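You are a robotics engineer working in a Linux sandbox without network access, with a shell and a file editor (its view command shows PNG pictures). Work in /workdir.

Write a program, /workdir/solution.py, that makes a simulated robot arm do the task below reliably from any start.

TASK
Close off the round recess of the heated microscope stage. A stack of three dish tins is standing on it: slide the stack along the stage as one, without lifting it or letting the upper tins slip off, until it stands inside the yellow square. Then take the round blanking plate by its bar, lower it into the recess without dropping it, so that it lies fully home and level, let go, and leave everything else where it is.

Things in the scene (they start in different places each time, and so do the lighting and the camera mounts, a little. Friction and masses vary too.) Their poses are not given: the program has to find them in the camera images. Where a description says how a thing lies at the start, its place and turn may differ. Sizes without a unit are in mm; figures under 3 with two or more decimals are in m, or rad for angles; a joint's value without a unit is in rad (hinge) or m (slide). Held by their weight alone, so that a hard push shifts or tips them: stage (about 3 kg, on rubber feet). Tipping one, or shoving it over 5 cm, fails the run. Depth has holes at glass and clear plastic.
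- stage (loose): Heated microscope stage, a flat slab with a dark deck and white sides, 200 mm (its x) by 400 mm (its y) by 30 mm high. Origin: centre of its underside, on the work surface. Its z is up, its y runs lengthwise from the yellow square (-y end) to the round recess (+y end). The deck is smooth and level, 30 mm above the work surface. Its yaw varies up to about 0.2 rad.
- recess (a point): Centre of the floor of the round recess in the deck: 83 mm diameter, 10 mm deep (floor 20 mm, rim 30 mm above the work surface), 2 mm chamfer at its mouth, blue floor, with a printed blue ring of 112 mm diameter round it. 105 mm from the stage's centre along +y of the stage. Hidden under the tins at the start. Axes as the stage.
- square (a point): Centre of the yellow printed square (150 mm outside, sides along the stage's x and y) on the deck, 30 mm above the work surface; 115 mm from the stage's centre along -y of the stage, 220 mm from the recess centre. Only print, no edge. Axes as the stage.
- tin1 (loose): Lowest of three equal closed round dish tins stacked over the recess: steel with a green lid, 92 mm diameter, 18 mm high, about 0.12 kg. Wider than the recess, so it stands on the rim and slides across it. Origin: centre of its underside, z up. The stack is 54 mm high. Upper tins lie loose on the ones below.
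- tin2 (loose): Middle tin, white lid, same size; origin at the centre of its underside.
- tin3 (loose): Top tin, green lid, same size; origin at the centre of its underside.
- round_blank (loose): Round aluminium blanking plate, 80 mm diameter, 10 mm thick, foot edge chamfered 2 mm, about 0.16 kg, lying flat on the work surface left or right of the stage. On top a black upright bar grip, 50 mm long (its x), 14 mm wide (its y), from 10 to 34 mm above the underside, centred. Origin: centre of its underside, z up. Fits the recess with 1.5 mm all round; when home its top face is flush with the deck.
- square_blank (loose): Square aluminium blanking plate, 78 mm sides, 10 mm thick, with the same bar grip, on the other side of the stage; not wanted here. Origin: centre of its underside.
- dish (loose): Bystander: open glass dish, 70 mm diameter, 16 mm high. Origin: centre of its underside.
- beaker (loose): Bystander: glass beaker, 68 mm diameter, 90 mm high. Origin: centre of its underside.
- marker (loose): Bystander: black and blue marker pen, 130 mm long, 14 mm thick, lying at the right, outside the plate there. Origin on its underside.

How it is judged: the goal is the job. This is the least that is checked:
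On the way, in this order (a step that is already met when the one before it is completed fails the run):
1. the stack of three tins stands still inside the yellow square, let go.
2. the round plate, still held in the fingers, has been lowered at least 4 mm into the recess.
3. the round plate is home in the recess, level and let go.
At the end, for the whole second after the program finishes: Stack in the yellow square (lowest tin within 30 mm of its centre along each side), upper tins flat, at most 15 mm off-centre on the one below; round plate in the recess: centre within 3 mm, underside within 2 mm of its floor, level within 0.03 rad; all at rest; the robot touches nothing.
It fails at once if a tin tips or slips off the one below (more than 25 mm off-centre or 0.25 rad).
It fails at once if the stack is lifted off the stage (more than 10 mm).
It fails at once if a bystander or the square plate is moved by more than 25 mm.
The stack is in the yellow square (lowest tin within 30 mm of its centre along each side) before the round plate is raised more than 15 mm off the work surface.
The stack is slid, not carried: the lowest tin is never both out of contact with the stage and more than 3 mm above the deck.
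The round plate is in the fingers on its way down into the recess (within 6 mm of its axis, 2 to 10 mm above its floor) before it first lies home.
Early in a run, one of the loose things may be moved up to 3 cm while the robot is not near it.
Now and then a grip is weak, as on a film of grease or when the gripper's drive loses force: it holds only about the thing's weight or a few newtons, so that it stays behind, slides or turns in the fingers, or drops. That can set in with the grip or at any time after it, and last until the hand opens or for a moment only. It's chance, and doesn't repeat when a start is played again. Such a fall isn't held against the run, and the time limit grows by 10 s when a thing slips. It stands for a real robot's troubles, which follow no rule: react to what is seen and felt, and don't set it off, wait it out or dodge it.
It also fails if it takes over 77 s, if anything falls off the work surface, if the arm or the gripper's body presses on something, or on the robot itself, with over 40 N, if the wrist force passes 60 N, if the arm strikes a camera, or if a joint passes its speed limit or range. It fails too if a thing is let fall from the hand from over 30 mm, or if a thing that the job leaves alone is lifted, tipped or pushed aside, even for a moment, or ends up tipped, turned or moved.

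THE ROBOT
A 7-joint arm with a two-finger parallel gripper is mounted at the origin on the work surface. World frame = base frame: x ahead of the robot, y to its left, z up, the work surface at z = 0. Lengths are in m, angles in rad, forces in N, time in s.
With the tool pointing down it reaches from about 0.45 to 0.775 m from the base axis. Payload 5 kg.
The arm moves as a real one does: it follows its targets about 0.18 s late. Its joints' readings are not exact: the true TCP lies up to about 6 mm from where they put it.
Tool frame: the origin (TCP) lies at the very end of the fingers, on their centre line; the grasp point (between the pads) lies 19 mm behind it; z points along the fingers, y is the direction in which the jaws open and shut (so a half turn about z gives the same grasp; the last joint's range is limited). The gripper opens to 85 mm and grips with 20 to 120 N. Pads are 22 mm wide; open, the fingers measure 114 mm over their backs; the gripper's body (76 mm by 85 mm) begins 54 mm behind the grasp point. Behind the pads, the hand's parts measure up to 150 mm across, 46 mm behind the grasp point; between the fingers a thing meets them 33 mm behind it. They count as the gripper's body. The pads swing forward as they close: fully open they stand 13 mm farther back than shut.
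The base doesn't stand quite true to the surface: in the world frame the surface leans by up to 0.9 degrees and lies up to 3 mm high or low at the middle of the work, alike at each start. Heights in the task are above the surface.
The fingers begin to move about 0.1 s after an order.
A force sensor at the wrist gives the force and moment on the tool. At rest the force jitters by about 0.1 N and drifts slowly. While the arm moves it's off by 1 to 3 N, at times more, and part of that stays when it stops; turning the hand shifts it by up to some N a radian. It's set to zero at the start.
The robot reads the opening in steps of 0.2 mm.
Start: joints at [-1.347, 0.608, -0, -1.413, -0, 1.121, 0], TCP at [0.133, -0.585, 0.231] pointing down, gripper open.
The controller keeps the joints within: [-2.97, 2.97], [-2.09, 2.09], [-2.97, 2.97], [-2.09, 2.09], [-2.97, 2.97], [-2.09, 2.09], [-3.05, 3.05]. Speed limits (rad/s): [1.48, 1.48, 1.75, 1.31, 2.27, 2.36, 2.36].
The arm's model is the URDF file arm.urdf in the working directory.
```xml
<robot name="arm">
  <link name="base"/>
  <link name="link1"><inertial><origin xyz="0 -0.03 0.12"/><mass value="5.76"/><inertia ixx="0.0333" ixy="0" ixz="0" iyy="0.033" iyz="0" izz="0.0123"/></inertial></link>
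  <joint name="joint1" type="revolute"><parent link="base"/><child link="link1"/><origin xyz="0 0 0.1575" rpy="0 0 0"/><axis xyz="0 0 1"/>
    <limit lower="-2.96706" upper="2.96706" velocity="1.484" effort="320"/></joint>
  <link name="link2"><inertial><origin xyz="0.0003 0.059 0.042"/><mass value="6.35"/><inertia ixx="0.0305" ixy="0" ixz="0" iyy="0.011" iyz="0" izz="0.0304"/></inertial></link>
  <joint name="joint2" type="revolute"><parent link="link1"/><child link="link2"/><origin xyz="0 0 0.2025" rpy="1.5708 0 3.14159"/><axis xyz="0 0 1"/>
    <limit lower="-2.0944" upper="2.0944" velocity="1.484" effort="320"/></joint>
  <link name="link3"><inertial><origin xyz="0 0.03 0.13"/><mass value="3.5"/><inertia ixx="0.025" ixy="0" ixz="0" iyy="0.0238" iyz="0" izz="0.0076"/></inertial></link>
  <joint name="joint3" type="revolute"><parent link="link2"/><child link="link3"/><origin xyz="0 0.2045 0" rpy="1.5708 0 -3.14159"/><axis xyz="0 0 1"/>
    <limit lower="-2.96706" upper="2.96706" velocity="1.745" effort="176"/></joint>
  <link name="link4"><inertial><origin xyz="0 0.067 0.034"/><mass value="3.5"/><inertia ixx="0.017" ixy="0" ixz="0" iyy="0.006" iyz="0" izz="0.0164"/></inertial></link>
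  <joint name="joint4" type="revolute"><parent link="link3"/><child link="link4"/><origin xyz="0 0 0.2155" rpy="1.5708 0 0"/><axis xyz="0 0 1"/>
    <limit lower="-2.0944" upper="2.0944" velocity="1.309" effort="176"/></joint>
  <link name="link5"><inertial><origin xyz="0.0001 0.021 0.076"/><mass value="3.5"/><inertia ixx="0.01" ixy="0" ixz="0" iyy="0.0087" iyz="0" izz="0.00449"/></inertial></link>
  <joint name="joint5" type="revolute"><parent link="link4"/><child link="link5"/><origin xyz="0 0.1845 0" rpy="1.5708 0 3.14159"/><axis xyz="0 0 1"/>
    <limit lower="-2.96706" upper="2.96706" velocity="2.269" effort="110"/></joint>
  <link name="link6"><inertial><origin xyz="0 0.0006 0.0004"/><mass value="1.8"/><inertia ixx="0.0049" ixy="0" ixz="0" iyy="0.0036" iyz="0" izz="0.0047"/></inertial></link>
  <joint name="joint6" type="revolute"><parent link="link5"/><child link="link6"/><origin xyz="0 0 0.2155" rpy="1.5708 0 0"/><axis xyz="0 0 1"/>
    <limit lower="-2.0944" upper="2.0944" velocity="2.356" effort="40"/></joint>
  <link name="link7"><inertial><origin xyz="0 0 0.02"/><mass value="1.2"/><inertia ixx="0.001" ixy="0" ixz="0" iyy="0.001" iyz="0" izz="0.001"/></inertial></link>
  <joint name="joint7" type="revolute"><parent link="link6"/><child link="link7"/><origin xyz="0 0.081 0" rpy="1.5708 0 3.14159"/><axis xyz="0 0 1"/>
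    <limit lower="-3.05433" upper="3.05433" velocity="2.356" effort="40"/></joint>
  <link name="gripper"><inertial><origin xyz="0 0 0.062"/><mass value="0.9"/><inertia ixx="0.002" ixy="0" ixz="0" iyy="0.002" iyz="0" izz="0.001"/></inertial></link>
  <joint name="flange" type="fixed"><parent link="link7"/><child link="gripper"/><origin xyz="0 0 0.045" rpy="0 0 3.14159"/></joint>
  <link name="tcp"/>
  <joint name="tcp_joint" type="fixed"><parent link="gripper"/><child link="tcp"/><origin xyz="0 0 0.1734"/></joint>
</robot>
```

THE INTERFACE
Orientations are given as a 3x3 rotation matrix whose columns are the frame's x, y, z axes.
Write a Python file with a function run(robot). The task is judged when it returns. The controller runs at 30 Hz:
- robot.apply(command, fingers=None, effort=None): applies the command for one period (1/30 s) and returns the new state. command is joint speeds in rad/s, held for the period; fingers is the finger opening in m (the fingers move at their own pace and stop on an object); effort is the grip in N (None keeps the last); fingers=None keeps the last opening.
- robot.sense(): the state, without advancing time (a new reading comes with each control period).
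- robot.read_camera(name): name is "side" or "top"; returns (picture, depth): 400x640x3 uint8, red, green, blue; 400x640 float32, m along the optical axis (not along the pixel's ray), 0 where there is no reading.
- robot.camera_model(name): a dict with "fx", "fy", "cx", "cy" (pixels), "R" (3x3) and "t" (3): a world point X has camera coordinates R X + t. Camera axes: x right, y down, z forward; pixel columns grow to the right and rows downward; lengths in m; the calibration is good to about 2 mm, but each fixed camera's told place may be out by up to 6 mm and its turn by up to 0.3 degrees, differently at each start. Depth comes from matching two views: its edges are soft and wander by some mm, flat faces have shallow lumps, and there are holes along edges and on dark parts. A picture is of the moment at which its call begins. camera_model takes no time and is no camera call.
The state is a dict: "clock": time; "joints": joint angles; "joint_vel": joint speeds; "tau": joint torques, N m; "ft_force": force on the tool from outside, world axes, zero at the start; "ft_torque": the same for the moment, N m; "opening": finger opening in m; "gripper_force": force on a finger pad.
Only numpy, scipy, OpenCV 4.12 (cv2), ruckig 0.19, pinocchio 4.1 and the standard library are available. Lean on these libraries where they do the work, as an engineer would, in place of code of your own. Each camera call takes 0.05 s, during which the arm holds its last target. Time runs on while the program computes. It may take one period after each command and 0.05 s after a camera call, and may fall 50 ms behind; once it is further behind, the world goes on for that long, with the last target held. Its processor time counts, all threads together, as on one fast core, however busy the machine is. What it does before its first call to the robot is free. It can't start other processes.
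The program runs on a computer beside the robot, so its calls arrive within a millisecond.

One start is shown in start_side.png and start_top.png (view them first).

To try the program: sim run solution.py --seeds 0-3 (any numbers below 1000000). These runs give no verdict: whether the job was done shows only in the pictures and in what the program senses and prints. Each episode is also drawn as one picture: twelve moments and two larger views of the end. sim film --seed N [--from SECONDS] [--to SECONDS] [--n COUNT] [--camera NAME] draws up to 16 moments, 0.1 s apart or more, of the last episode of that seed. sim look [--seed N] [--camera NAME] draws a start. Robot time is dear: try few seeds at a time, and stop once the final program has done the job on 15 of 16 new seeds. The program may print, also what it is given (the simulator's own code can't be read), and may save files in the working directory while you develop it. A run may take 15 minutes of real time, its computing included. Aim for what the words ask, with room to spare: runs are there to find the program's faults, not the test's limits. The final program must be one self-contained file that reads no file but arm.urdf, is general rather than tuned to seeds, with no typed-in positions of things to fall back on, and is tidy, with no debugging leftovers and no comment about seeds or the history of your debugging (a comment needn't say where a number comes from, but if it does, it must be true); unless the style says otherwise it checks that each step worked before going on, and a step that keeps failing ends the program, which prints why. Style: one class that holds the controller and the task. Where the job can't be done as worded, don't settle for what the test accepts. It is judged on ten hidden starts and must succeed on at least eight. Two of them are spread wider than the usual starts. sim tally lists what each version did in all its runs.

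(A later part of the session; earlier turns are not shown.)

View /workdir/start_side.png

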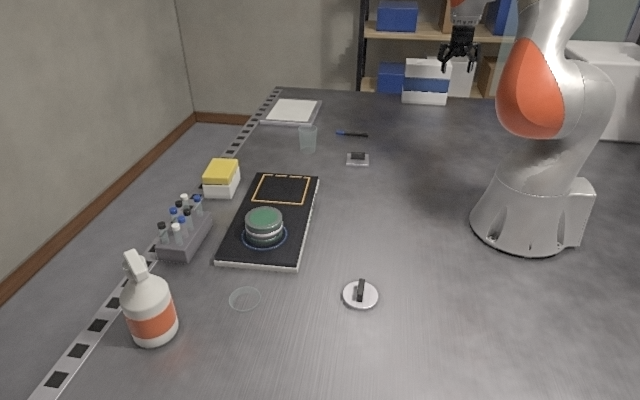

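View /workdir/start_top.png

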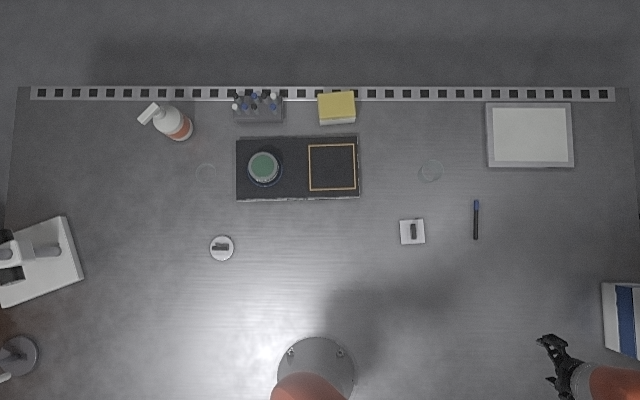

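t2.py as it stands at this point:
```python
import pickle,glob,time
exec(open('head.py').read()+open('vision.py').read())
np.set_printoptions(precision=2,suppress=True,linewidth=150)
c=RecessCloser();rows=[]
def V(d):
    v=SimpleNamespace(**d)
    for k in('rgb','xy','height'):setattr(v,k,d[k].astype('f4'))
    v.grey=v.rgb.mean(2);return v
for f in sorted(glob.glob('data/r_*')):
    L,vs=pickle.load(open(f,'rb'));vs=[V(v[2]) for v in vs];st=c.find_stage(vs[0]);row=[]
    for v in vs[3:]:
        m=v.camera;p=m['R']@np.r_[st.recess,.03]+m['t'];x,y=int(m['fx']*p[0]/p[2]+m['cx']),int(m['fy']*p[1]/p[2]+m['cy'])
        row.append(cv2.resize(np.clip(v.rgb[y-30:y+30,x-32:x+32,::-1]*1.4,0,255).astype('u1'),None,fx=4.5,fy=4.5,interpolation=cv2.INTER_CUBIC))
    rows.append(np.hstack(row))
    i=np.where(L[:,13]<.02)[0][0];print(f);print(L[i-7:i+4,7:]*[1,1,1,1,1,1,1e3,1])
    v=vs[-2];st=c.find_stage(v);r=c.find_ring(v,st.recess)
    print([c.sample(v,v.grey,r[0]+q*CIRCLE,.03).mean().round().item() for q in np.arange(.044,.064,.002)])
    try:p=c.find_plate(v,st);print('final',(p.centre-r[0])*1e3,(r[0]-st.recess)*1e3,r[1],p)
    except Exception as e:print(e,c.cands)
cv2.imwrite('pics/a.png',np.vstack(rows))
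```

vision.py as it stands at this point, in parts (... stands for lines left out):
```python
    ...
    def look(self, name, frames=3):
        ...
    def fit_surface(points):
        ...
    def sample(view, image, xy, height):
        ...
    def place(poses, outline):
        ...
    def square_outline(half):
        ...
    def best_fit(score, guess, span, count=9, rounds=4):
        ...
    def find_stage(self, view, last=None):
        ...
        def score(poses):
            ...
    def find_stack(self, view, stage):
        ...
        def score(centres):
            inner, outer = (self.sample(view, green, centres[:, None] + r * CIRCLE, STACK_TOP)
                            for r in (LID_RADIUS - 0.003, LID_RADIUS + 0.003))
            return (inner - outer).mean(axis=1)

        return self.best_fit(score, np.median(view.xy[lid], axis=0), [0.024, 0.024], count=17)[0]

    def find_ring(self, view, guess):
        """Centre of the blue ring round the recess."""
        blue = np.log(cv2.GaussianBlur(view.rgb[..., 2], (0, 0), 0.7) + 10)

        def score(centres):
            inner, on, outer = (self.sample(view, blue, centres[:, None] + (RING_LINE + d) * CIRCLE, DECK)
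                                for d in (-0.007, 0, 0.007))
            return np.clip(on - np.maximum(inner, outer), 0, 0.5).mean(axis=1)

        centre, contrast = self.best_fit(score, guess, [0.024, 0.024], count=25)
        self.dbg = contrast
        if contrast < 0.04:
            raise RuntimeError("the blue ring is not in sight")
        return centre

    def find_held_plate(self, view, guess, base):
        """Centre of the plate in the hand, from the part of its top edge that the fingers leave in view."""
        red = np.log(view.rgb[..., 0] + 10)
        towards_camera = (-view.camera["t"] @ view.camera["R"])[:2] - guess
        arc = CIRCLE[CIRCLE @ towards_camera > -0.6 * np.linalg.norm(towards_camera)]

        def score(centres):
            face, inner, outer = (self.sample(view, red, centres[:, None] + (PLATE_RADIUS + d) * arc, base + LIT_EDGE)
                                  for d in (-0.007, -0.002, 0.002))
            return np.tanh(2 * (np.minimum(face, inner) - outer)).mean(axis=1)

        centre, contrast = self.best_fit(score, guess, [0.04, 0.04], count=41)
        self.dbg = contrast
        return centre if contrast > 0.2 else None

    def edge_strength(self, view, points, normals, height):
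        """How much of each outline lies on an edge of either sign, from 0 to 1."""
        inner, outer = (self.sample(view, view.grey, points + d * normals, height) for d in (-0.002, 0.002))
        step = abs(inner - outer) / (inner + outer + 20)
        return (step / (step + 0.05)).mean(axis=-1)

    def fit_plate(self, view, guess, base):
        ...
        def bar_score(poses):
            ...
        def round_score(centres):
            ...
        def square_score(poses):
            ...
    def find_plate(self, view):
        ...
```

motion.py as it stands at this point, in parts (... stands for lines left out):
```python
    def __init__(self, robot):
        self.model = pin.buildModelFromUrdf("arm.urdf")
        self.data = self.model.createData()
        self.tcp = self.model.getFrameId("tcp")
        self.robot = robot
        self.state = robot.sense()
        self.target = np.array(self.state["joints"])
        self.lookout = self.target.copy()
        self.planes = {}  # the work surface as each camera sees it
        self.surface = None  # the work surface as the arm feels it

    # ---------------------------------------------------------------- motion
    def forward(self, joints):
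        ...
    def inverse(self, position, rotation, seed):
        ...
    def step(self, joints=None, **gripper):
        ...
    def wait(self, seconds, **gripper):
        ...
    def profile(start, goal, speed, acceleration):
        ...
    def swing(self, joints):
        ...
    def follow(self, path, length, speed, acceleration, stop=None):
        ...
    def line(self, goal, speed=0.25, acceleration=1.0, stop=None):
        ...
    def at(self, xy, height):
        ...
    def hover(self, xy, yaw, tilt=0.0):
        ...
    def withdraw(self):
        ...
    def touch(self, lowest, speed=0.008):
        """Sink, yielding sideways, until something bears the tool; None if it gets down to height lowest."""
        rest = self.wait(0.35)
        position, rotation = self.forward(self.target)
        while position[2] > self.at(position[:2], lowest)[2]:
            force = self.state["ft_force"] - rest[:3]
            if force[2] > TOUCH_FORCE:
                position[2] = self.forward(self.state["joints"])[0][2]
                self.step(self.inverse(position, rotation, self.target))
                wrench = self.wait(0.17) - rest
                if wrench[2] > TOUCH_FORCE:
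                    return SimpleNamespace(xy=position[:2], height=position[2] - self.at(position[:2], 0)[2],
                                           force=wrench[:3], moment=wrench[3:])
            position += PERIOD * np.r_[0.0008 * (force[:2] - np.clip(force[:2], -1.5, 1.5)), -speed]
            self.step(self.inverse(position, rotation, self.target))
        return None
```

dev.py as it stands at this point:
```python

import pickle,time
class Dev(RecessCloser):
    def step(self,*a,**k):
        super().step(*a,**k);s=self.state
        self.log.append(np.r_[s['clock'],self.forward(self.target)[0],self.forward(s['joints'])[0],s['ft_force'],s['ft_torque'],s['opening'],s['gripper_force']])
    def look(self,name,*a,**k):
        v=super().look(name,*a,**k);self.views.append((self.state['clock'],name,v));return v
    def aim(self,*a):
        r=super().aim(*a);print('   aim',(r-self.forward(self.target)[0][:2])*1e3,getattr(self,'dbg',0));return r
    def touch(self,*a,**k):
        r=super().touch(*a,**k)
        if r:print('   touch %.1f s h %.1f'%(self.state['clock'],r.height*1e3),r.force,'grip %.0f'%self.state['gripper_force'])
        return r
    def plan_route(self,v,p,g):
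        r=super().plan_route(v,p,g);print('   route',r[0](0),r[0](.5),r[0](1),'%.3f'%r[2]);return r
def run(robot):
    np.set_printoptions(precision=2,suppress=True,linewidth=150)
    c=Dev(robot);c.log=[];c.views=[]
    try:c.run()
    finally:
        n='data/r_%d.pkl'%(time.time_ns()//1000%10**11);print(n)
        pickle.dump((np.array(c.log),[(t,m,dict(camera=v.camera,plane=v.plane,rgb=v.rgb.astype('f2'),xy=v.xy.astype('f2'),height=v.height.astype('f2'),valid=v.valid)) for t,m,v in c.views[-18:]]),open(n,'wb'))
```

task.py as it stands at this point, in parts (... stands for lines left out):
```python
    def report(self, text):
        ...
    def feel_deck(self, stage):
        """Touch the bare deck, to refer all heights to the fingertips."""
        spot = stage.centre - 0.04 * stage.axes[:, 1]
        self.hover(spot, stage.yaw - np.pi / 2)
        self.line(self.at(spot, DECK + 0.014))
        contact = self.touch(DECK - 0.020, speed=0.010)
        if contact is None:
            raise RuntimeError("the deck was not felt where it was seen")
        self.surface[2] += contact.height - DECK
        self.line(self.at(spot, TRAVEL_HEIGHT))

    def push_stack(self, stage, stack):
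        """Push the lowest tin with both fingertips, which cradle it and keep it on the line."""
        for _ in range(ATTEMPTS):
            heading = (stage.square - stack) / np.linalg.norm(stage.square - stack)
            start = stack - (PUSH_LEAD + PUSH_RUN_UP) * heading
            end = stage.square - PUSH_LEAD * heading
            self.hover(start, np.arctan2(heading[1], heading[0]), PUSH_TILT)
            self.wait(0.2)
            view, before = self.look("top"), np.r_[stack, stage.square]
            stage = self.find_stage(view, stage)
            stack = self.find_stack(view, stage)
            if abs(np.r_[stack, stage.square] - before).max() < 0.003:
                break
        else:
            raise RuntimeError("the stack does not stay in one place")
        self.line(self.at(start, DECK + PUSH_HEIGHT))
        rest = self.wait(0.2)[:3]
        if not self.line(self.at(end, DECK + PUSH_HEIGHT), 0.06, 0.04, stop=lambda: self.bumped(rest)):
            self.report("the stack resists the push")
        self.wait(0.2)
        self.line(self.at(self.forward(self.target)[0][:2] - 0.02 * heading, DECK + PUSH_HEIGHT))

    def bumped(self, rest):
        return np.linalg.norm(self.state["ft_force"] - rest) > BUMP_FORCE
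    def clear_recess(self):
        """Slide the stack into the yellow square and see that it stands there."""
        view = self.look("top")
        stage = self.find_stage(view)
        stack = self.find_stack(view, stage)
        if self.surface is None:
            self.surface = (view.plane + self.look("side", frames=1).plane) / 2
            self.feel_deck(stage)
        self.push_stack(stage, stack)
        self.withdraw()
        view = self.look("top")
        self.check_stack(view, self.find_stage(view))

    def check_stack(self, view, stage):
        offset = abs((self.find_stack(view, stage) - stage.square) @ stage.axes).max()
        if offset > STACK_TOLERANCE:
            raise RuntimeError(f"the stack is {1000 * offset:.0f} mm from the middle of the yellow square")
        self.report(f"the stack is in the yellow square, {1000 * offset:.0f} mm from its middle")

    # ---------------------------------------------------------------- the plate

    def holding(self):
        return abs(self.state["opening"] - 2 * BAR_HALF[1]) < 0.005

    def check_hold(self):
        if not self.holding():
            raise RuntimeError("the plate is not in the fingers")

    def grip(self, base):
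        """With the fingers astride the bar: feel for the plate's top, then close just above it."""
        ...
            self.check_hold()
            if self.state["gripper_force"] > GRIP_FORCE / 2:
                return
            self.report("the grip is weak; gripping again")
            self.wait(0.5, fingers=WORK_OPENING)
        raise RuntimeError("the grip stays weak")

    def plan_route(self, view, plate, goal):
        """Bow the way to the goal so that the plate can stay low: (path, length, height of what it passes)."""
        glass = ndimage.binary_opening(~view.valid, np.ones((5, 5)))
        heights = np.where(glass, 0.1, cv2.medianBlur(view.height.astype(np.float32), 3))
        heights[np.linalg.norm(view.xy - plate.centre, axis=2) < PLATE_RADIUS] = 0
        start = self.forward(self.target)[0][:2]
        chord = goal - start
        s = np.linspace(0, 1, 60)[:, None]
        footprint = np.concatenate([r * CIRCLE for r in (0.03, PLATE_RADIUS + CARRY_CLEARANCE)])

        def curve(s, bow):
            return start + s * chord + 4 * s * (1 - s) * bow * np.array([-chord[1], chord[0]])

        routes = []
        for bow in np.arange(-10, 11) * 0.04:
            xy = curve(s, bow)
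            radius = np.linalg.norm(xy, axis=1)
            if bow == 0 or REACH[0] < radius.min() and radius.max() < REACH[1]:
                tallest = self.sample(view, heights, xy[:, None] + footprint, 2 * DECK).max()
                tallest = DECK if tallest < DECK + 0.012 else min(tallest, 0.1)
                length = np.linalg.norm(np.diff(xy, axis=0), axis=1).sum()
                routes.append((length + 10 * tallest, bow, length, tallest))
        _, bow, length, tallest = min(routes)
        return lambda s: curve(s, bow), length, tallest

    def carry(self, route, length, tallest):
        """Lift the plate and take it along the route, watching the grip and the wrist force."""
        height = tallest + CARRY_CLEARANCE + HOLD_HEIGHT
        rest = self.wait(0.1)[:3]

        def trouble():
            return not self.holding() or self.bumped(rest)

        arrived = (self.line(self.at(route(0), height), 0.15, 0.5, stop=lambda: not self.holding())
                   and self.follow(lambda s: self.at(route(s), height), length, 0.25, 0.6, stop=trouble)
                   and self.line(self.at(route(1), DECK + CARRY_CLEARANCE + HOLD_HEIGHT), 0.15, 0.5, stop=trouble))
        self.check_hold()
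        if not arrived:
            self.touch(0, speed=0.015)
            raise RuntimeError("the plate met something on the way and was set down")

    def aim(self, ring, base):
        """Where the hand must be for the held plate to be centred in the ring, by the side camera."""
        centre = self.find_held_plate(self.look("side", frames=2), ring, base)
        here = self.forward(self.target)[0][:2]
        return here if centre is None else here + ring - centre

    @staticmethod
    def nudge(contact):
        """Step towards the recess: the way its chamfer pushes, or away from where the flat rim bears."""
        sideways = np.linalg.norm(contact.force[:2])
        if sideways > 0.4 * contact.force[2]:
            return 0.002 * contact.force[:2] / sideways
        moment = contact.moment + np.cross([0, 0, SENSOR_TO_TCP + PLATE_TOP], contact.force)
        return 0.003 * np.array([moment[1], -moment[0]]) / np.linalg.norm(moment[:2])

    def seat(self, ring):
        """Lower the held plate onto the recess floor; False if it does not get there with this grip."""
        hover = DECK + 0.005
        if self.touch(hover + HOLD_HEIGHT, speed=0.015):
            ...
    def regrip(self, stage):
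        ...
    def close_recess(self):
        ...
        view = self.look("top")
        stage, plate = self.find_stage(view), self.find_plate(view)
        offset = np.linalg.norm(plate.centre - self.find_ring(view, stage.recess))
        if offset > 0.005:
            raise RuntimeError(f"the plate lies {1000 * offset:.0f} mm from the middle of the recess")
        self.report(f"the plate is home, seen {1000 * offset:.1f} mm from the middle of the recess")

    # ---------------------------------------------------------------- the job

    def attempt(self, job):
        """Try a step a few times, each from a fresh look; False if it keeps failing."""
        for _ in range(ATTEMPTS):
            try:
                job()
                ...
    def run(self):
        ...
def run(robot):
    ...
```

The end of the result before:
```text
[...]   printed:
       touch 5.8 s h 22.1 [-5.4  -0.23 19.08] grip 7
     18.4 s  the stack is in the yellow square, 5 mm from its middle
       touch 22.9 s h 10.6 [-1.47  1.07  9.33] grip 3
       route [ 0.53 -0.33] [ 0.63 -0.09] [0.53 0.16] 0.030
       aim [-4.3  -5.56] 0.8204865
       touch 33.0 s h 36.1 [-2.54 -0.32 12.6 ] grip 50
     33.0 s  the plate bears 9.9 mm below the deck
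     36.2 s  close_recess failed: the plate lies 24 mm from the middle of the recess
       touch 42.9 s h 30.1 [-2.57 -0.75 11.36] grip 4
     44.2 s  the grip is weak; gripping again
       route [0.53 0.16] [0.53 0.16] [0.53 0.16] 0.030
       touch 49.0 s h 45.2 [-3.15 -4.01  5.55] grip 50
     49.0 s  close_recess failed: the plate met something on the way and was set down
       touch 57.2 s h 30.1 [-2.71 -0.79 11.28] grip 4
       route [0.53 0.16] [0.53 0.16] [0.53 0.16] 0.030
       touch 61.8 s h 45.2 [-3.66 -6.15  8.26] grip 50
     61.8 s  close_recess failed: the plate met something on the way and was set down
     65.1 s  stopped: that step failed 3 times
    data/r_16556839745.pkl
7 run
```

```bash
cd /workdir; cat > t5.py <<'E'
exec(open('t2.py').read().split("for f in")[0])
np.set_printoptions(threshold=99999)
for f in('16509395482','16556839745'):
    L,W=pickle.load(open('data/r_%s.pkl'%f,'rb'));vs=[V(v[2]) for v in W];st=c.find_stage(vs[3]);row=[]
    print([(round(w[0]),w[1]) for w in W])
    for v in vs[4:8]:
        m=v.camera;p=m['R']@np.r_[st.recess,.03]+m['t'];x,y=int(m['fx']*p[0]/p[2]+m['cx']),int(m['fy']*p[1]/p[2]+m['cy'])
        row.append(cv2.resize(np.clip(v.rgb[y-30:y+30,x-32:x+32,::-1]*1.4,0,255).astype('u1'),None,fx=6,fy=6,interpolation=cv2.INTER_CUBIC))
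    rows.append(np.hstack(row))
cv2.imwrite('pics/a.png',np.vstack(rows))
def show(L,a,b,s):
    L=L.copy();L[:,1:7]*=1e3;L[:,13]*=1e3;print(L[(L[:,0]>a)&(L[:,0]<b)][::s][:,[0,4,5,6,7,8,9,10,11,13,14]])
show(L,43.4,46,3)
L,W=pickle.load(open('data/r_16488254898.pkl','rb'));show(L,23,37.5,8)
E
python3 t5.py
```

View /workdir/pics/a.png

```text
[(0, 'top'), (0, 'side'), (7, 'top'), (18, 'top'), (18, 'top'), (18, 'side'), (20, 'top'), (20, 'side'), (22, 'top'), (22, 'side')]
[(0, 'top'), (0, 'side'), (8, 'top'), (18, 'top'), (18, 'top'), (18, 'side'), (30, 'side'), (36, 'top'), (38, 'top'), (38, 'side'), (52, 'top'), (52, 'side')]
[[ 43.42 527.14 157.95  33.18   0.63  -1.75  -0.22  -0.    -0.    43.32   0.  ]
 [ 43.52 527.12 157.95  33.38   0.58  -1.61  -0.08   0.    -0.01  36.18   0.  ]
 [ 43.62 527.12 157.94  33.45   0.68  -1.41  -0.26  -0.    -0.    29.04   0.  ]
 [ 43.73 527.11 157.92  33.48   0.41  -1.31  -0.21   0.01   0.02  21.9    0.  ]
 [ 43.83 526.53 156.97  33.47  -7.13 -16.58  13.96  -2.85   1.63  14.76   7.68]
 [ 43.92 526.59 156.88  33.6   -8.97 -16.07  18.49  -2.92   1.94  13.09  48.65]
 [ 44.02 526.66 156.97  33.56  -6.56 -13.95   5.17  -2.51   1.32  12.85  50.32]
 [ 44.12 526.62 157.04  33.35  -4.05 -12.19   1.27  -2.26   1.    13.8   14.13]
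 [ 44.23 526.58 157.07  33.29  -3.85 -11.82   0.8   -2.24   0.99  13.8   11.4 ]
 [ 44.33 526.8  157.37  33.34  -0.22  -1.23  -0.04   0.02   0.02  17.37   0.  ]
 [ 44.42 527.12 157.94  33.49   0.52  -1.68  -0.05   0.01   0.01  32.13   0.  ]
 [ 44.52 527.12 157.95  33.5    0.52  -1.69   0.01   0.     0.    46.89   0.  ]
 [ 44.62 527.11 157.96  33.5    0.52  -1.71   0.03   0.01   0.    49.98   0.  ]
 [ 44.73 527.13 157.94  33.5    0.51  -1.66  -0.08   0.     0.01  49.98   0.  ]
 [ 44.83 527.12 157.95  33.5    0.6   -1.74  -0.06   0.02  -0.    49.98   0.  ]
 [ 44.92 527.12 157.95  33.5    0.56  -1.73  -0.14  -0.     0.    43.32   0.  ]
 [ 45.02 527.12 157.95  33.5    0.42  -1.59  -0.2    0.01   0.01  36.18   0.  ]
 [ 45.12 527.13 157.96  33.5    0.55  -1.75  -0.12  -0.01  -0.    29.04   0.  ]
 [ 45.23 527.13 157.95  33.5    0.51  -1.61   0.02   0.01   0.    21.9    0.  ]
 [ 45.33 526.79 157.36  33.48  -6.01 -15.59  10.37  -2.74   1.34  14.76   7.21]
 [ 45.42 526.7  157.05  33.59  -7.27 -13.82  15.52  -2.43   1.57  13.09  48.66]
 [ 45.52 526.7  157.07  33.6   -7.23 -13.82  15.41  -2.42   1.57  13.09  48.66]
 [ 45.62 526.7  157.07  33.6   -7.27 -13.91  15.29  -2.42   1.55  13.09  48.66]
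 [ 45.73 526.7  157.06  33.6   -7.17 -13.92  15.37  -2.42   1.57  13.09  48.66]
 [ 45.83 526.7  157.06  33.59  -7.16 -13.84  15.28  -2.42   1.56  13.09  48.66]
 [ 45.92 526.69 157.06  33.64  -6.24 -13.6   11.31  -2.36   1.37  13.09  48.63]]
[[  23.03  519.78 -290.73   10.25   -0.17    0.32    0.02   -0.      0.01   49.98    0.  ]
 [  23.3   519.76 -290.72   11.38   -0.03    0.42   -0.26   -0.01    0.     33.8     0.  ]
 [  23.57  519.74 -290.73   11.45   -0.1     0.35   -0.17   -0.03    0.01   14.76    0.  ]
 [  23.83  519.86 -290.8    11.59   -0.58    0.45    4.19    0.06   -0.     12.85   48.98]
 [  24.1   519.85 -290.8    11.59   -0.61    0.4     4.      0.06    0.01   12.85   48.98]
 [  24.37  519.62 -290.63   16.25   -0.05    0.15   -3.39    0.      0.     12.85   48.68]
 [  24.63  519.81 -290.74   43.15   -0.27    0.52   -1.83    0.     -0.     12.85   48.69]
 [  24.9   519.85 -290.77   64.01    0.05    0.78   -1.4    -0.01    0.01   12.85   48.69]
 [  25.17  520.58 -287.02   66.95   -0.33   -0.31   -1.21   -0.06    0.03   12.85   48.69]
 [  25.43  528.92 -255.03   67.43   -0.69   -0.86    0.16   -0.08    0.03   12.85   48.69]
 [  25.7   546.65 -196.26   68.02    1.2    -1.23   -2.2     0.      0.03   12.85   48.69]
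 [  25.97  568.68 -134.07   68.62    0.24    1.32   -1.2     0.01    0.     12.85   48.69]
 [  26.23  594.35  -73.     69.26    0.29    0.94   -2.25    0.      0.02   12.85   48.69]
 [  26.5   623.52  -13.46   69.95    0.26    0.87   -0.25    0.03    0.01   12.85   48.69]
 [  26.77  648.48   32.75   70.48   -0.31    1.3    -3.22    0.08   -0.03   13.33   36.31]
 [  27.03  656.75   47.62   70.66    0.11    0.63   -1.56    0.03   -0.01   13.33   31.18]
 [  27.3   657.52   48.92   70.7    -0.09    0.39   -1.48    0.     -0.01   13.33   31.18]
 [  27.57  657.58   49.01   68.62   -0.08    0.14   -1.39    0.01   -0.     13.33   31.18]
 [  27.83  657.57   49.     64.78   -0.3     0.09   -1.59    0.02    0.01   13.33   31.18]
 [  28.1   657.57   49.01   60.79   -0.42    0.03   -1.86    0.01   -0.01   13.33   31.18]
 [  28.37  657.58   48.99   56.79    0.4     0.36   -1.57    0.     -0.     13.33   31.18]
 [  28.63  657.58   49.     52.79    0.08    0.46   -1.62    0.01    0.01   13.33   31.18]
 [  28.9   657.56   49.01   50.43   -0.28    0.26   -1.59   -0.01   -0.     13.33   31.18]
 [  29.27  657.01   48.93   50.26    0.18    0.16   -1.47    0.02   -0.03   13.33   31.18]
 [  29.53  653.63   48.5    50.58   -0.21    0.42   -1.62    0.02    0.01   13.33   31.18]
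 [  29.8   653.03   48.42   50.64    0.04    0.39   -1.54    0.01   -0.02   13.33   31.18]
 [  30.07  652.99   48.42   49.54    0.1     0.74   -1.38    0.01    0.01   13.33   31.18]
 [  30.33  652.98   48.42   47.49    0.51    0.56   -1.78   -0.01    0.     13.33   31.18]
 [  30.6   652.98   48.42   45.35    0.3     0.2    -1.55    0.      0.     13.33   31.18]
 [  30.87  652.98   48.42   43.22    0.15    0.35   -1.31    0.02    0.     13.33   31.23]
 [  31.13  652.97   48.48   41.09   -0.06    1.15   -1.09    0.16    0.02   13.33   31.08]
 [  31.4   652.98   48.49   38.96   -0.6     1.12   -1.16    0.18    0.02   13.33   31.06]
 [  31.67  652.98   48.5    36.83   -0.03    1.93   -1.36    0.2     0.02   13.33   31.05]
 [  31.93  653.07   48.43   35.16   -0.86    0.42    2.46    0.08    0.05   13.33   31.62]
 [  32.2   653.06   48.44   35.21   -1.03    0.57    2.57    0.07    0.1    13.33   31.44]
 [  32.47  653.07   48.44   35.11    0.2     0.8    -0.5     0.06   -0.09   13.33   30.78]
 [  32.73  653.07   48.43   34.93    0.07    0.49    0.2     0.04   -0.06   13.33   31.04]
 [  33.    653.09   48.42   34.72   -0.2     0.28    1.59    0.01   -0.02   13.33   31.35]
 [  33.27  653.11   48.41   34.54   -0.61    0.11    2.84    0.01    0.01   13.33   31.21]
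 [  33.53  653.11   48.42   34.56   -0.69   -0.01    2.65    0.01    0.04   13.33   31.08]
 [  33.8   653.08   48.43   34.47    0.3     0.4    -0.15    0.02   -0.11   13.33   30.84]
 [  34.07  653.09   48.41   34.3     0.12    0.34    0.17    0.03   -0.08   13.33   31.08]
 [  34.33  653.1    48.41   34.08   -0.11    0.21    1.57    0.     -0.02   13.33   31.47]
 [  34.6   653.11   48.41   33.9    -0.59   -0.03    2.88   -0.02    0.01   13.33   31.26]
 [  34.87  653.11   48.41   33.9    -0.59    0.11    2.67   -0.03    0.03   13.33   31.14]
 [  35.13  653.08   48.42   33.82    0.43    0.41   -0.21    0.02   -0.1    13.33   30.9 ]
 [  35.4   653.08   48.4    33.64    0.23    0.22   -0.05    0.01   -0.08   13.33   31.13]
 [  35.67  653.1    48.4    33.44   -0.14    0.24    1.48   -0.     -0.03   13.33   31.25]
 [  35.93  653.12   48.39   33.26   -0.76    0.27    2.96   -0.      0.02   13.33   31.33]
 [  36.2   653.11   48.41   33.27   -0.66    0.13    2.65   -0.03    0.02   13.33   31.15]
 [  36.47  653.08   48.42   33.18    0.04    0.37   -0.08    0.04   -0.08   13.33   30.93]
 [  36.73  653.08   48.39   33.01    0.13    0.38    0.03    0.02   -0.09   13.33   31.15]
 [  37.    653.09   48.4    32.81   -0.7     0.      2.42   -0.      0.02   13.33   31.07]
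 [  37.27  653.04   48.42   32.92   -0.11    0.51   -0.01    0.01    0.     26.66    0.  ]]
```

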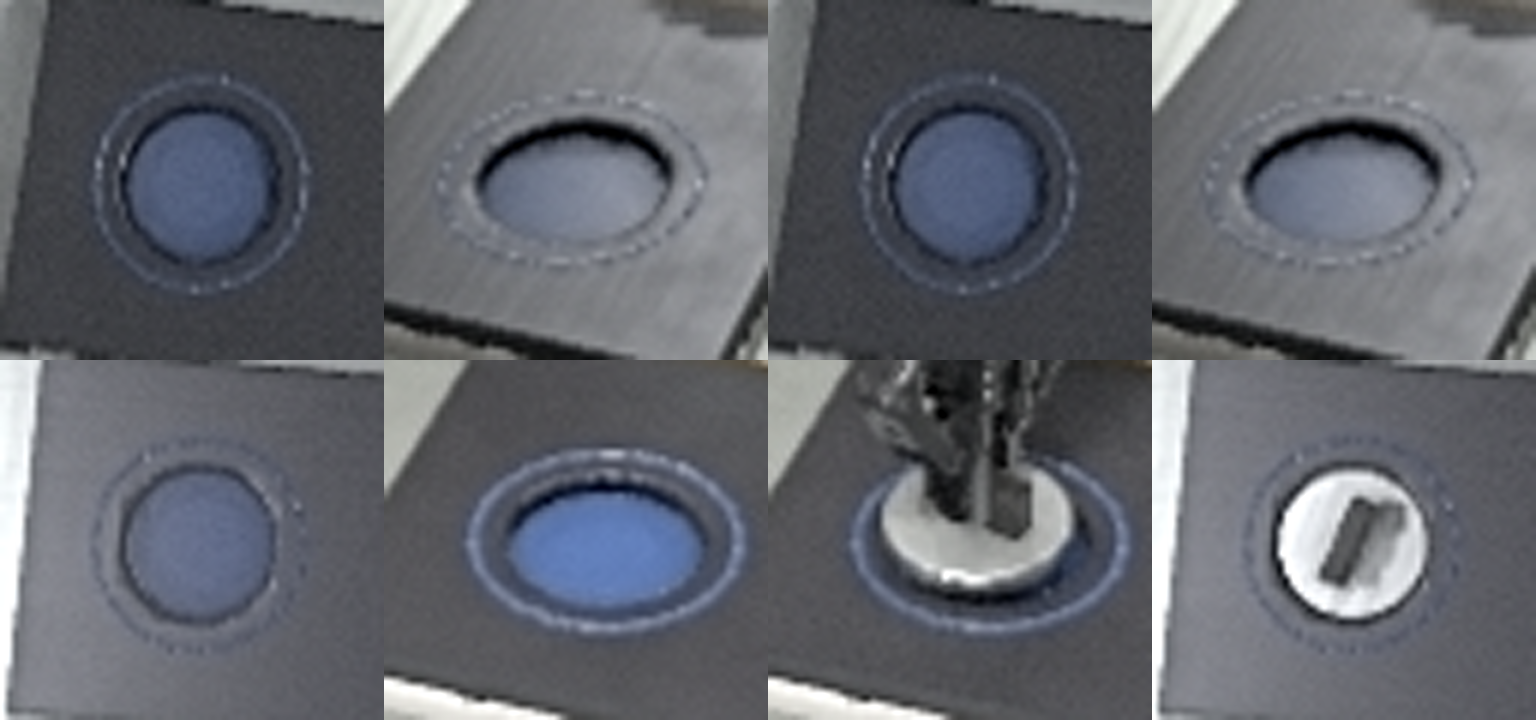

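```bash
cd /workdir; python3 - <<'E'
s=open('vision.py').read()
a=s.index("    def find_ring");b=s.index("    def find_held_plate")
s=s[:a]+'''    def find_recess(self, view, guess):
        """Centre of the recess in the side view, or None: by its blue ring and, even in glare, its dark far wall."""
        red, _, blue = cv2.split(np.log(cv2.GaussianBlur(view.rgb, (0, 0), 0.7) + 10))
        tint = blue - red
        far = CIRCLE[CIRCLE @ self.towards_camera(view, guess) < -0.2]

        def ring(image, centres):
            inner, on, outer = (self.sample(view, image, centres[:, None] + (RING_LINE + d) * CIRCLE, DECK)
                                for d in (-0.007, 0, 0.007))
            return np.clip(on - np.maximum(inner, outer), 0, 0.5).mean(axis=1)

        def score(centres):
            floor, wall, deck = (self.sample(view, blue, centres[:, None] + RECESS_RADIUS * far, DECK + d)
                                 for d in (-0.015, -0.006, 0.003))
            return (ring(blue, centres) + ring(tint, centres)
                    + 0.4 * np.clip(np.minimum(floor, deck) - wall, 0, 1).mean(axis=1))

        centre, contrast = self.best_fit(score, guess, [0.024, 0.024], count=25)
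        self.dbg = contrast
        return centre if contrast > 0.12 else None

    @staticmethod
    def towards_camera(view, xy):
        direction = (-view.camera["t"] @ view.camera["R"])[:2] - xy
        return direction / np.linalg.norm(direction)

'''+s[b:]
s=s.replace('''        towards_camera = (-view.camera["t"] @ view.camera["R"])[:2] - guess
        arc = CIRCLE[CIRCLE @ towards_camera > -0.6 * np.linalg.norm(towards_camera)]''','''        arc = CIRCLE[CIRCLE @ self.towards_camera(view, guess) > -0.6]''')
open('vision.py','w').write(s)
E
sed -i 's/^RECESS_DEPTH = .*/RECESS_RADIUS = 0.0415\n&/' head.py
cat > t6.py <<'E'
exec(open('t2.py').read().split("for f in")[0])
np.set_printoptions(precision=1)
def alt(view,guess,base,lim,edge,mode):
    red=view.rgb[...,0];t=CIRCLE@c.towards_camera(view,guess);arc=CIRCLE[t>lim]
    def score(C):
        face,inner,outer=(c.sample(view,red,C[:,None]+(.04+d)*arc,base+edge) for d in(-.007,-.002,.002))
        if mode==0:return np.tanh((np.minimum(face,inner)-outer)/80).mean(1)
        if mode==1:return np.tanh((inner-outer)/80).mean(1)
        if mode==2:return (np.tanh(np.clip(inner-outer,0,None)/60)).mean(1)
    return c.best_fit(score,guess,[.02,.02],count=21)
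E=[]
for f in sorted(glob.glob('data/r_*')):
    L,W=pickle.load(open(f,'rb'));vs=[V(v[2]) for v in W];st=c.find_stage(vs[3])
    r=c.find_recess(vs[5],st.recess);d=c.dbg;print('%.2f'%d,'sq %.0f'%st.contrast,(r-st.recess)*1e3,end=' ')
    if W[6][1]!='side':print();continue
    p=c.find_held_plate(vs[6],r,.035)
    i=np.searchsorted(L[:,0],W[6][0]);j=i+np.argmax(L[i:,13]>.02)-4;mv=L[j,4:6]-L[i,4:6]
    A=[alt(vs[6],r,.035,l,.0085,m) for m in(0,1,2) for l in(-.6,-.9)]
    e=[(r-q-mv)*1e3 for q in [p]+[a[0] for a in A]];E.append(e);print(*e,'%.2f'%A[-1][1])
print(np.mean(E,0),np.std(E,0))
E
python3 t6.py
```

```text
0.40 sq 31 [  5.3 -10.1] [-0.2 -0.4] [ 0.1 -1.3] [ 0.4 -0.8] [-0.3  0.2] [-0.2  0.4] [-0.3  0.2] [-0.2  0.3] 0.57
0.27 sq 26 [-0.7 -1. ] [ 0.6 -2.5] [ 1.  -3.1] [ 1.1 -2.6] [ 0.8 -1.6] [ 0.8 -1.2] [ 0.8 -1.5] [ 0.7 -1.4] 0.45
0.30 sq 29 [-1.3  4.8] [ 1.4 -3.7] [ 1.2 -3.6] [ 0.6 -2.8] [ 0.8 -2.3] [ 0.3 -1.6] [ 0.8 -2.2] [ 0.3 -1.6] 0.57
0.42 sq 29 [ 1.7 -0.4] [ 1.  -1.9] [ 0.8 -2.8] [ 0.7 -2.8] [ 0.4 -1.7] [ 0.1 -1.1] [ 0.4 -1.5] [ 0.4 -1.3] 0.57
0.46 sq 35 [ 0.6 -1.5] [ 0.2 -0.5] [ 0.6 -1.5] [ 0.6 -1.4] [ 0.3 -1. ] [ 0.2 -0.5] [ 0.2 -0.8] [ 0.2 -0.3] 0.63
0.53 sq 30 [0.1 6.1] [ 0.  -1.2] [ 0.5 -2.4] [ 0.6 -1.7] [-0.2 -1. ] [-0.4 -0.4] [-0.3 -0.8] [-0.4 -0.3] 0.57
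0.40 sq 31 [1.1 3.4] [ 0.1 -0.7] [-0.  -1.3] [-0.1 -1.2] [-0.  -0.9] [-0.1 -0.9] [-0.  -0.8] [ 0.1 -0.7] 0.72
0.21 sq 27 [-1.6  4.5] [-0.2 -0.7] [ 0.2 -1.1] [ 0.1 -1. ] [-0.2  0.8] [-0.2  0.8] [-0.2  0.8] [-0.2  0.8] 0.55
0.31 sq 27 [-3.2 -1.3] [-0.4 -0.2] [-0.1 -1.4] [-0.2 -0.9] [-0.5 -0.6] [-0.6  0.1] [-0.5 -0.5] [-0.5 -0.1] 0.66
0.27 sq 30 [-3.1  0.1] [ 0.1 -0.6] [ 0.5 -1.8] [ 0.3 -1.3] [-0.1  0.2] [-0.3  0.6] [-0.2  0.5] [-0.4  0.9] 0.58
0.35 sq 30 [2.  0.7] 
0.27 sq 23 [12.4 -3.3] [ 0.9 -1.9] [ 1.8 -3. ] [ 1.8 -2.2] [ 0.7 -1.4] [ 0.9 -1.3] [ 0.7 -1.3] [ 0.5 -1.3] 0.42
0.35 sq 19 [-9.6 -2.4] [ 0.2 -0.6] [ 0.2 -0.8] [ 0.2 -0.1] [ 0.  -0.2] [0.  0.1] [ 0.  -0.2] [0.  0.1] 0.69
[[ 0.3 -1.2]
 [ 0.6 -2. ]
 [ 0.5 -1.6]
 [ 0.1 -0.8]
 [ 0.  -0.4]
 [ 0.1 -0.7]
 [ 0.  -0.4]] [[0.5 1. ]
 [0.5 0.9]
 [0.5 0.8]
 [0.4 0.9]
 [0.4 0.8]
 [0.4 0.9]
 [0.4 0.8]]
```

```bash
cd /workdir; python3 - <<'E'
def rep(f,*prs):
    s=open(f).read()
    for a,b in zip(prs[::2],prs[1::2]):
        if isinstance(a,tuple):s=s[:s.index(a[0])]+b+s[s.index(a[1]):]
        else:assert s.count(a)==1,a;s=s.replace(a,b)
    open(f,'w').write(s)
rep('head.py','0.0075 ','0.008 ')
rep('vision.py',("    def find_held_plate","    def edge_strength"),'''    def find_held_plate(self, view, guess, base):
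        """Centre of the plate in the hand, or None, from the part of its edge that the fingers leave in view."""
        red = view.rgb[..., 0]
        arc = CIRCLE[CIRCLE @ self.towards_camera(view, guess) > -0.9]

        def score(centres):
            inner, outer = (self.sample(view, red, centres[:, None] + (PLATE_RADIUS + d) * arc, base + LIT_EDGE)
                            for d in (-0.002, 0.002))
            return np.tanh((inner - outer) / 80).mean(axis=1)

        centre, contrast = self.best_fit(score, guess, [0.016, 0.016], count=17)
        self.dbg = contrast
        return centre if contrast > 0.2 else None

''')
rep('motion.py','''as the arm feels it
''','''as the arm feels it
        self.hand_error = np.zeros(2)  # where the top camera sees the hand, less where the joints put it
''','if wrench[2] > TOUCH_FORCE:','if wrench[2] > 0.7 * TOUCH_FORCE:',
'''PERIOD * np.r_[0.0008 * (force[:2] - np.clip(force[:2], -1.5, 1.5)), -speed]''','''np.r_[self.give(force[:2]), -speed * PERIOD]''',
'''    def touch(''','''    @staticmethod
    def give(force):
        """How far to yield to a force in one period."""
        return 0.0008 * PERIOD * (force - np.clip(force, -1.5, 1.5))

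    def touch(''')
rep('task.py','DECK + 0.014))','DECK + 0.016))','DECK - 0.020, speed=0.010','DECK - 0.020',
'''        rest = self.wait(0.2)[:3]
        if not self.line(self.at(end, DECK + PUSH_HEIGHT), 0.06, 0.04, stop=lambda: self.bumped(rest)):
            self.report("the stack resists the push")
''','''        rest = self.wait(0.3)[:3]
        arrived = self.line(self.at(end, DECK + PUSH_HEIGHT), 0.06, 0.04, stop=lambda: self.bumped(rest))
''','''0.02 * heading, DECK + PUSH_HEIGHT))
''','''0.02 * heading, DECK + PUSH_HEIGHT))
        if not arrived:
            raise RuntimeError("the stack resists the push")
''',
("        self.check_stack(view, self.find","    # ---------------------------------------------------------------- the plate"),'''        stage = self.find_stage(view)
        miss = self.find_stack(view, stage) - stage.square
        offset = abs(miss @ stage.axes).max()
        # The fingertips left the stack at a known place, so a small miss measures the hand against the camera.
        if offset < 0.03:
            self.hand_error += miss
        if offset > STACK_TOLERANCE:
            raise RuntimeError(f"the stack is {1000 * offset:.0f} mm from the middle of the yellow square")
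        self.report(f"the stack is in the yellow square, {1000 * offset:.0f} mm from its middle")

''',
"start = stack - (PUSH_LEAD + PUSH_RUN_UP) * heading","start = stack - (PUSH_LEAD + PUSH_RUN_UP) * heading - self.hand_error",
"end = stage.square - PUSH_LEAD * heading","end = stage.square - PUSH_LEAD * heading - self.hand_error",
("    def check_hold","    def plan_route"),'''    def firm(self):
        return self.holding() and self.state["gripper_force"] > 0.8 * GRIP_FORCE

    def check_hold(self):
        if not self.holding():
            raise RuntimeError("the plate is not in the fingers")

    def feel_plate(self, base):
        """Set the open fingertips on the plate either side of its bar; the height of its top."""
        self.wait(0.2, fingers=WORK_OPENING)
        contact = self.touch(base - 0.005)
        if contact is None:
            raise RuntimeError("the plate was not felt where it should be")
        self.line(self.at(contact.xy, contact.height + GRIP_RISE))
        return contact.height

    def grip(self):
        """Close on the bar, yielding sideways should the plate not be free to centre itself."""
        for _ in range(ATTEMPTS):
            rest = self.wait(0.25)
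            position, rotation = self.forward(self.target)
            for opening in np.r_[np.linspace(WORK_OPENING, 0, 22), np.zeros(8)]:
                position[:2] += self.give(self.state["ft_force"][:2] - rest[:2])
                self.step(self.inverse(position, rotation, self.target), fingers=opening)
            self.check_hold()
            if self.firm():
                return
            self.report("the grip is weak; gripping again")
            self.wait(0.4, fingers=WORK_OPENING)
        raise RuntimeError("the grip stays weak")

''',
("    def carry","    @staticmethod\n    def nudge"),'''    def carry(self, route, length, tallest):
        """Lift the plate and take it along the route, watching the grip and the wrist force."""
        height = tallest + CARRY_CLEARANCE + HOLD_HEIGHT
        if not self.line(self.at(route(0), height), 0.15, 0.5, stop=lambda: not self.firm()):
            self.set_down()
            raise RuntimeError("the grip weakened, so the plate was set down")
        rest = self.wait(0.1)[:3]

        def trouble():
            return not self.holding() or self.bumped(rest)

        if not (self.follow(lambda s: self.at(route(s), height), length, 0.25, 0.6, trouble)
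                and self.line(self.at(route(1), DECK + CARRY_CLEARANCE + HOLD_HEIGHT), 0.15, 0.5, trouble)):
            self.set_down()
            raise RuntimeError("the plate met something on the way and was set down")

    def set_down(self):
        """Sink until the held plate rests on whatever is under it."""
        self.check_hold()
        self.touch(PLATE_TOP, speed=0.015)
        self.check_hold()

    def aim(self, recess, base):
        """Where the hand must be to centre the held plate on the recess; None if the side camera cannot tell."""
        if recess is None:
            return None
        centre = self.find_held_plate(self.look("side", frames=2), recess, base)
        return None if centre is None else self.forward(self.target)[0][:2] + recess - centre

''',
("    def seat","    # ---------------------------------------------------------------- the job"),'''    def lower(self, recess):
        """Lower the held plate onto the recess floor; False if it does not get there with this grip."""
        base = DECK + 0.005
        if not self.firm() or self.touch(base + HOLD_HEIGHT, speed=0.015):
            return False
        self.wait(0.3)
        xy = self.aim(recess, base)
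        if xy is not None:
            self.line(self.at(xy, base + HOLD_HEIGHT), 0.05, 0.3)
        for _ in range(8):
            if not self.firm():
                return False
            contact = self.touch(DECK - RECESS_DEPTH + HOLD_HEIGHT - 0.006)
            if contact is None or not self.holding():
                return False
            depth = DECK + HOLD_HEIGHT - contact.height
            self.report(f"the plate bears {1000 * depth:.1f} mm below the deck")
            if not -0.002 < depth < 0.005:
                return depth > RECESS_DEPTH - 0.0025
            for xy in (contact.xy, contact.xy + self.nudge(contact)):
                self.line(self.at(xy, DECK + 0.002 + HOLD_HEIGHT))
        return False

    def regrip(self, stage):
        """Stand the plate on the bare deck beside the recess, grip it afresh and bring it back."""
        self.check_hold()
        self.report("the plate is loose or has shifted in the fingers; gripping it afresh")
        height = DECK + CARRY_CLEARANCE + HOLD_HEIGHT
        recess = stage.recess - self.hand_error
        spot = recess - 0.08 * stage.axes[:, 1]
        self.line(self.at(self.forward(self.target)[0][:2], height))
        self.line(self.at(spot, height))
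        self.set_down()
        self.feel_plate(DECK)
        self.grip()
        self.line(self.at(spot, height))
        self.line(self.at(recess, height))

    def seat(self, stage, recess):
        """Put the plate home, let go, and feel that its top is flush with the deck."""
        for attempt in range(ATTEMPTS):
            if attempt:
                self.regrip(stage)
            if self.lower(recess):
                proud = self.feel_plate(DECK - RECESS_DEPTH) - DECK
                self.report(f"let go, the plate's top is {1000 * proud:+.1f} mm from the deck")
                if proud < 0.002:
                    return
                self.grip()
        self.set_down()
        raise RuntimeError("the plate does not go into the recess")

    def close_recess(self):
        """Fetch the round plate from wherever it lies, seat it and see that it is home."""
        view = self.look("top")
        stage, plate = self.find_stage(view), self.find_plate(view)
        recess = self.find_recess(self.look("side"), stage.recess)
        spot = plate.centre - self.hand_error
        self.step(fingers=APPROACH_OPENING)
        self.hover(spot, plate.yaw)
        self.line(self.at(spot, plate.base + PLATE_TOP + 0.008))
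        self.feel_plate(plate.base)
        self.grip()
        self.carry(*self.plan_route(view, plate, stage))
        self.seat(stage, recess)
        self.withdraw()
        view = self.look("top")
        offset = np.linalg.norm(self.find_plate(view).centre - self.find_stage(view).recess)
        if offset > 0.005:
            raise RuntimeError(f"the plate lies {1000 * offset:.0f} mm from the middle of the recess")
        self.report(f"the plate is home, seen {1000 * offset:.1f} mm from the middle of the recess")

''',
"view, plate, goal):","view, plate, stage):","way to the goal so","way to the recess so","chord = goal - start","chord = stage.recess - self.hand_error - start",
'''                routes.append((length + 10 * tallest,''','''                # A plate that fell just outside the deck would be left leaning on the stage.
                outside = (abs((xy - stage.centre) @ stage.axes) - STAGE_HALF).max(axis=1)
                along_edge = np.mean((outside > -0.005) & (outside < PLATE_RADIUS))
                routes.append((length * (1 + 2 * along_edge) + 15 * tallest,''')
E
cat > inj.py <<'E'

_step=Dev.step
def step(self,*a,**k):
    p=self.forward(self.target)[0]
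    if getattr(self,'armed',None) is not None and self.holding() and p[2]>.06:
        st=self.armed;o=(abs((self.forward(self.state['joints'])[0][:2]-st.centre)@st.axes)-STAGE_HALF).max()
        if COND(self,o,np.linalg.norm(self.forward(self.state['joints'])[0][:2]-st.recess)):self.armed=None;self.n=N;print('INJECT',self.state['clock'])
    n=getattr(self,'n',-1)
    if n>=0:k['fingers']=OPEN if n else 0;self.n-=1
    _step(self,*a,**k)
Dev.step=step
_pr=Dev.plan_route
def pr(self,v,p,st):
    if not hasattr(self,'armed'):self.armed=st
    return _pr(self,v,p,st)
Dev.plan_route=pr
E
mv data/r_* old/; cat head.py motion.py vision.py task.py dev.py > d.py
(cat d.py inj.py; echo 'COND=lambda s,o,d:o<.065;N=12;OPEN=.025')>i_edge.py
(cat d.py inj.py; echo 'COND=lambda s,o,d:d<.04;N=12;OPEN=.025')>i_rim.py
(cat d.py; echo '
def _a(self,r,b):
    p=self.forward(self.target)[0];self.line(p+[.005,-.005,0]);return None
Dev.aim=_a')>i_blind.py
(sim run d.py --seeds 9,12,13; sim run i_edge.py --seeds 5; sim run i_rim.py --seeds 6; sim run i_blind.py --seeds 10) 2>&1
```

```text
seed 9: ran (39.35 s, 0.5 s of it while the program computed)
  peaks (forces smoothed over 0.04 s; joint_speed as a share of its limit): {'wrist_N': 15.55, 'joint_speed': 0.8}
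  printed:
       touch 4.8 s h 34.9 [-3.43  0.26  8.85] grip 3
     18.5 s  the stack is in the yellow square, 4 mm from its middle
       touch 23.3 s h 9.2 [-2.17  0.89 10.31] grip 4
       route [ 0.52 -0.29] [ 0.52 -0.1 ] [0.66 0.04] 0.030
       aim [-2.44  2.3 ] 0.48521772
       touch 33.1 s h 35.8 [-1.51 -0.39  7.17] grip 49
     33.1 s  the plate bears 10.2 mm below the deck
       touch 34.8 s h 29.5 [-2.45 -0.05  9.96] grip 4
     35.1 s  let go, the plate's top is -0.5 mm from the deck
     37.7 s  the plate is home, seen 1.6 mm from the middle of the recess
     37.7 s  done
    data/r_16689346982.pkl
seed 12: ran (39.78 s, 0.5 s of it while the program computed)
  peaks (forces smoothed over 0.04 s; joint_speed as a share of its limit): {'wrist_N': 18.2, 'joint_speed': 0.8}
  printed:
       touch 6.0 s h 26.7 [-4.43 -0.07 13.1 ] grip 5
     18.5 s  the stack is in the yellow square, 7 mm from its middle
       touch 24.3 s h 9.8 [-1.26 -0.55  7.45] grip 2
       route [0.49 0.38] [0.56 0.27] [0.62 0.16] 0.030
       aim [ 0.96 -2.74] 0.8250377
       touch 33.4 s h 36.4 [-1.5 -0.5  9.5] grip 50
     33.4 s  the plate bears 9.6 mm below the deck
       touch 35.1 s h 30.2 [-2.06 -0.51  9.93] grip 3
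     35.4 s  let go, the plate's top is +0.2 mm from the deck
     38.2 s  the plate is home, seen 1.0 mm from the middle of the recess
     38.2 s  done
    data/r_16686357628.pkl
seed 13: ran (40.7 s, 0.48 s of it while the program computed)
  peaks (forces smoothed over 0.04 s; joint_speed as a share of its limit): {'wrist_N': 21.49, 'joint_speed': 0.8}
  printed:
       touch 6.6 s h 22.1 [-4.29 -0.17 16.01] grip 6
     19.2 s  the stack is in the yellow square, 5 mm from its middle
       touch 23.9 s h 10.6 [-1.62  0.74  8.83] grip 3
       route [ 0.53 -0.34] [ 0.69 -0.09] [0.53 0.15] 0.030
       aim [-2.    0.22] 0.58355695
       touch 34.4 s h 36.1 [-2.26 -0.84 11.77] grip 50
     34.4 s  the plate bears 9.9 mm below the deck
       touch 36.0 s h 30.0 [-2.17 -1.17 10.32] grip 3
     36.3 s  let go, the plate's top is +0.0 mm from the deck
     39.1 s  the plate is home, seen 1.0 mm from the middle of the recess
     39.1 s  done
    data/r_16687670184.pkl
seed 9 drawn, picture: /workdir/pics/film_37_9.png
seed 12 drawn, picture: /workdir/pics/film_37_12.png
seed 13 drawn, picture: /workdir/pics/film_37_13.png
3 run
seed 5: ran (52.01 s, 0.62 s of it while the program computed)
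  peaks (forces smoothed over 0.04 s; joint_speed as a share of its limit): {'wrist_N': 19.39, 'joint_speed': 0.8}
  printed:
       touch 5.2 s h 32.2 [-3.24  0.25  9.66] grip 3
     17.7 s  the stack is in the yellow square, 5 mm from its middle
       touch 23.9 s h 8.7 [-1.74 -2.59 11.19] grip 4
       route [0.34 0.45] [0.5  0.31] [0.61 0.13] 0.030
    INJECT 27.75
     28.1 s  close_recess failed: the plate is not in the fingers
       touch 37.0 s h 9.1 [-2.4  -1.36 12.13] grip 4
       route [0.55 0.27] [0.57 0.2 ] [0.61 0.13] 0.030
       aim [ 0.74 -1.33] 0.53156024
       touch 45.7 s h 35.8 [-3.12  0.14 10.77] grip 50
     45.7 s  the plate bears 10.2 mm below the deck
       touch 47.4 s h 29.7 [-2.7  -0.44  9.57] grip 3
     47.7 s  let go, the plate's top is -0.3 mm from the deck
     50.4 s  the plate is home, seen 1.4 mm from the middle of the recess
     50.4 s  done
    data/r_16752694215.pkl
seed 5 drawn, picture: /workdir/pics/film_38_5.png
1 run
seed 6: ran (50.6 s, 0.65 s of it while the program computed)
  peaks (forces smoothed over 0.04 s; joint_speed as a share of its limit): {'wrist_N': 17.84, 'joint_speed': 0.8}
  printed:
       touch 5.8 s h 28.8 [-4.01 -0.57 10.23] grip 4
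     18.3 s  the stack is in the yellow square, 10 mm from its middle
       touch 24.1 s h 10.3 [-1.94 -2.26 11.94] grip 4
       route [0.42 0.39] [0.54 0.29] [0.66 0.19] 0.030
    INJECT 28.1083
     28.5 s  close_recess failed: the plate is not in the fingers
       touch 36.7 s h 30.4 [-2.48 -1.05  9.52] grip 3
       route [0.66 0.19] [0.66 0.19] [0.66 0.19] 0.030
       aim [-0.81 -0.22] 0.50332874
       touch 44.2 s h 36.6 [-1.34 -0.86  7.39] grip 49
     44.2 s  the plate bears 9.4 mm below the deck
       touch 45.8 s h 30.5 [-2.   -0.65  7.35] grip 2
     46.1 s  let go, the plate's top is +0.5 mm from the deck
     48.9 s  the plate is home, seen 1.1 mm from the middle of the recess
     48.9 s  done
    data/r_16815894533.pkl
seed 6 drawn, picture: /workdir/pics/film_39_6.png
1 run
seed 10: ran (43.92 s, 0.5 s of it while the program computed)
  peaks (forces smoothed over 0.04 s; joint_speed as a share of its limit): {'wrist_N': 17.43, 'joint_speed': 0.8}
  printed:
       touch 5.4 s h 30.6 [-3.15  0.22  9.01] grip 3
     17.8 s  the stack is in the yellow square, 7 mm from its middle
       touch 23.9 s h 7.7 [-2.31 -1.47 11.76] grip 4
       route [0.44 0.35] [0.55 0.22] [0.62 0.07] 0.030
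       touch 31.9 s h 45.9 [-1.08 -0.14  7.33] grip 50
     31.9 s  the plate bears 0.1 mm below the deck
       touch 33.4 s h 45.8 [-1.12 -0.02  6.46] grip 49
     33.4 s  the plate bears 0.2 mm below the deck
       touch 35.0 s h 44.5 [-3.9  -1.34  5.09] grip 49
     35.0 s  the plate bears 1.5 mm below the deck
       touch 37.7 s h 35.8 [-2.17 -0.03 10.36] grip 50
     37.7 s  the plate bears 10.2 mm below the deck
       touch 39.4 s h 29.7 [-2.43 -0.13  7.95] grip 3
     39.6 s  let go, the plate's top is -0.3 mm from the deck
     42.3 s  the plate is home, seen 0.6 mm from the middle of the recess
     42.3 s  done
    data/r_16867348378.pkl
seed 10 drawn, picture: /workdir/pics/film_40_10.png
1 run
```

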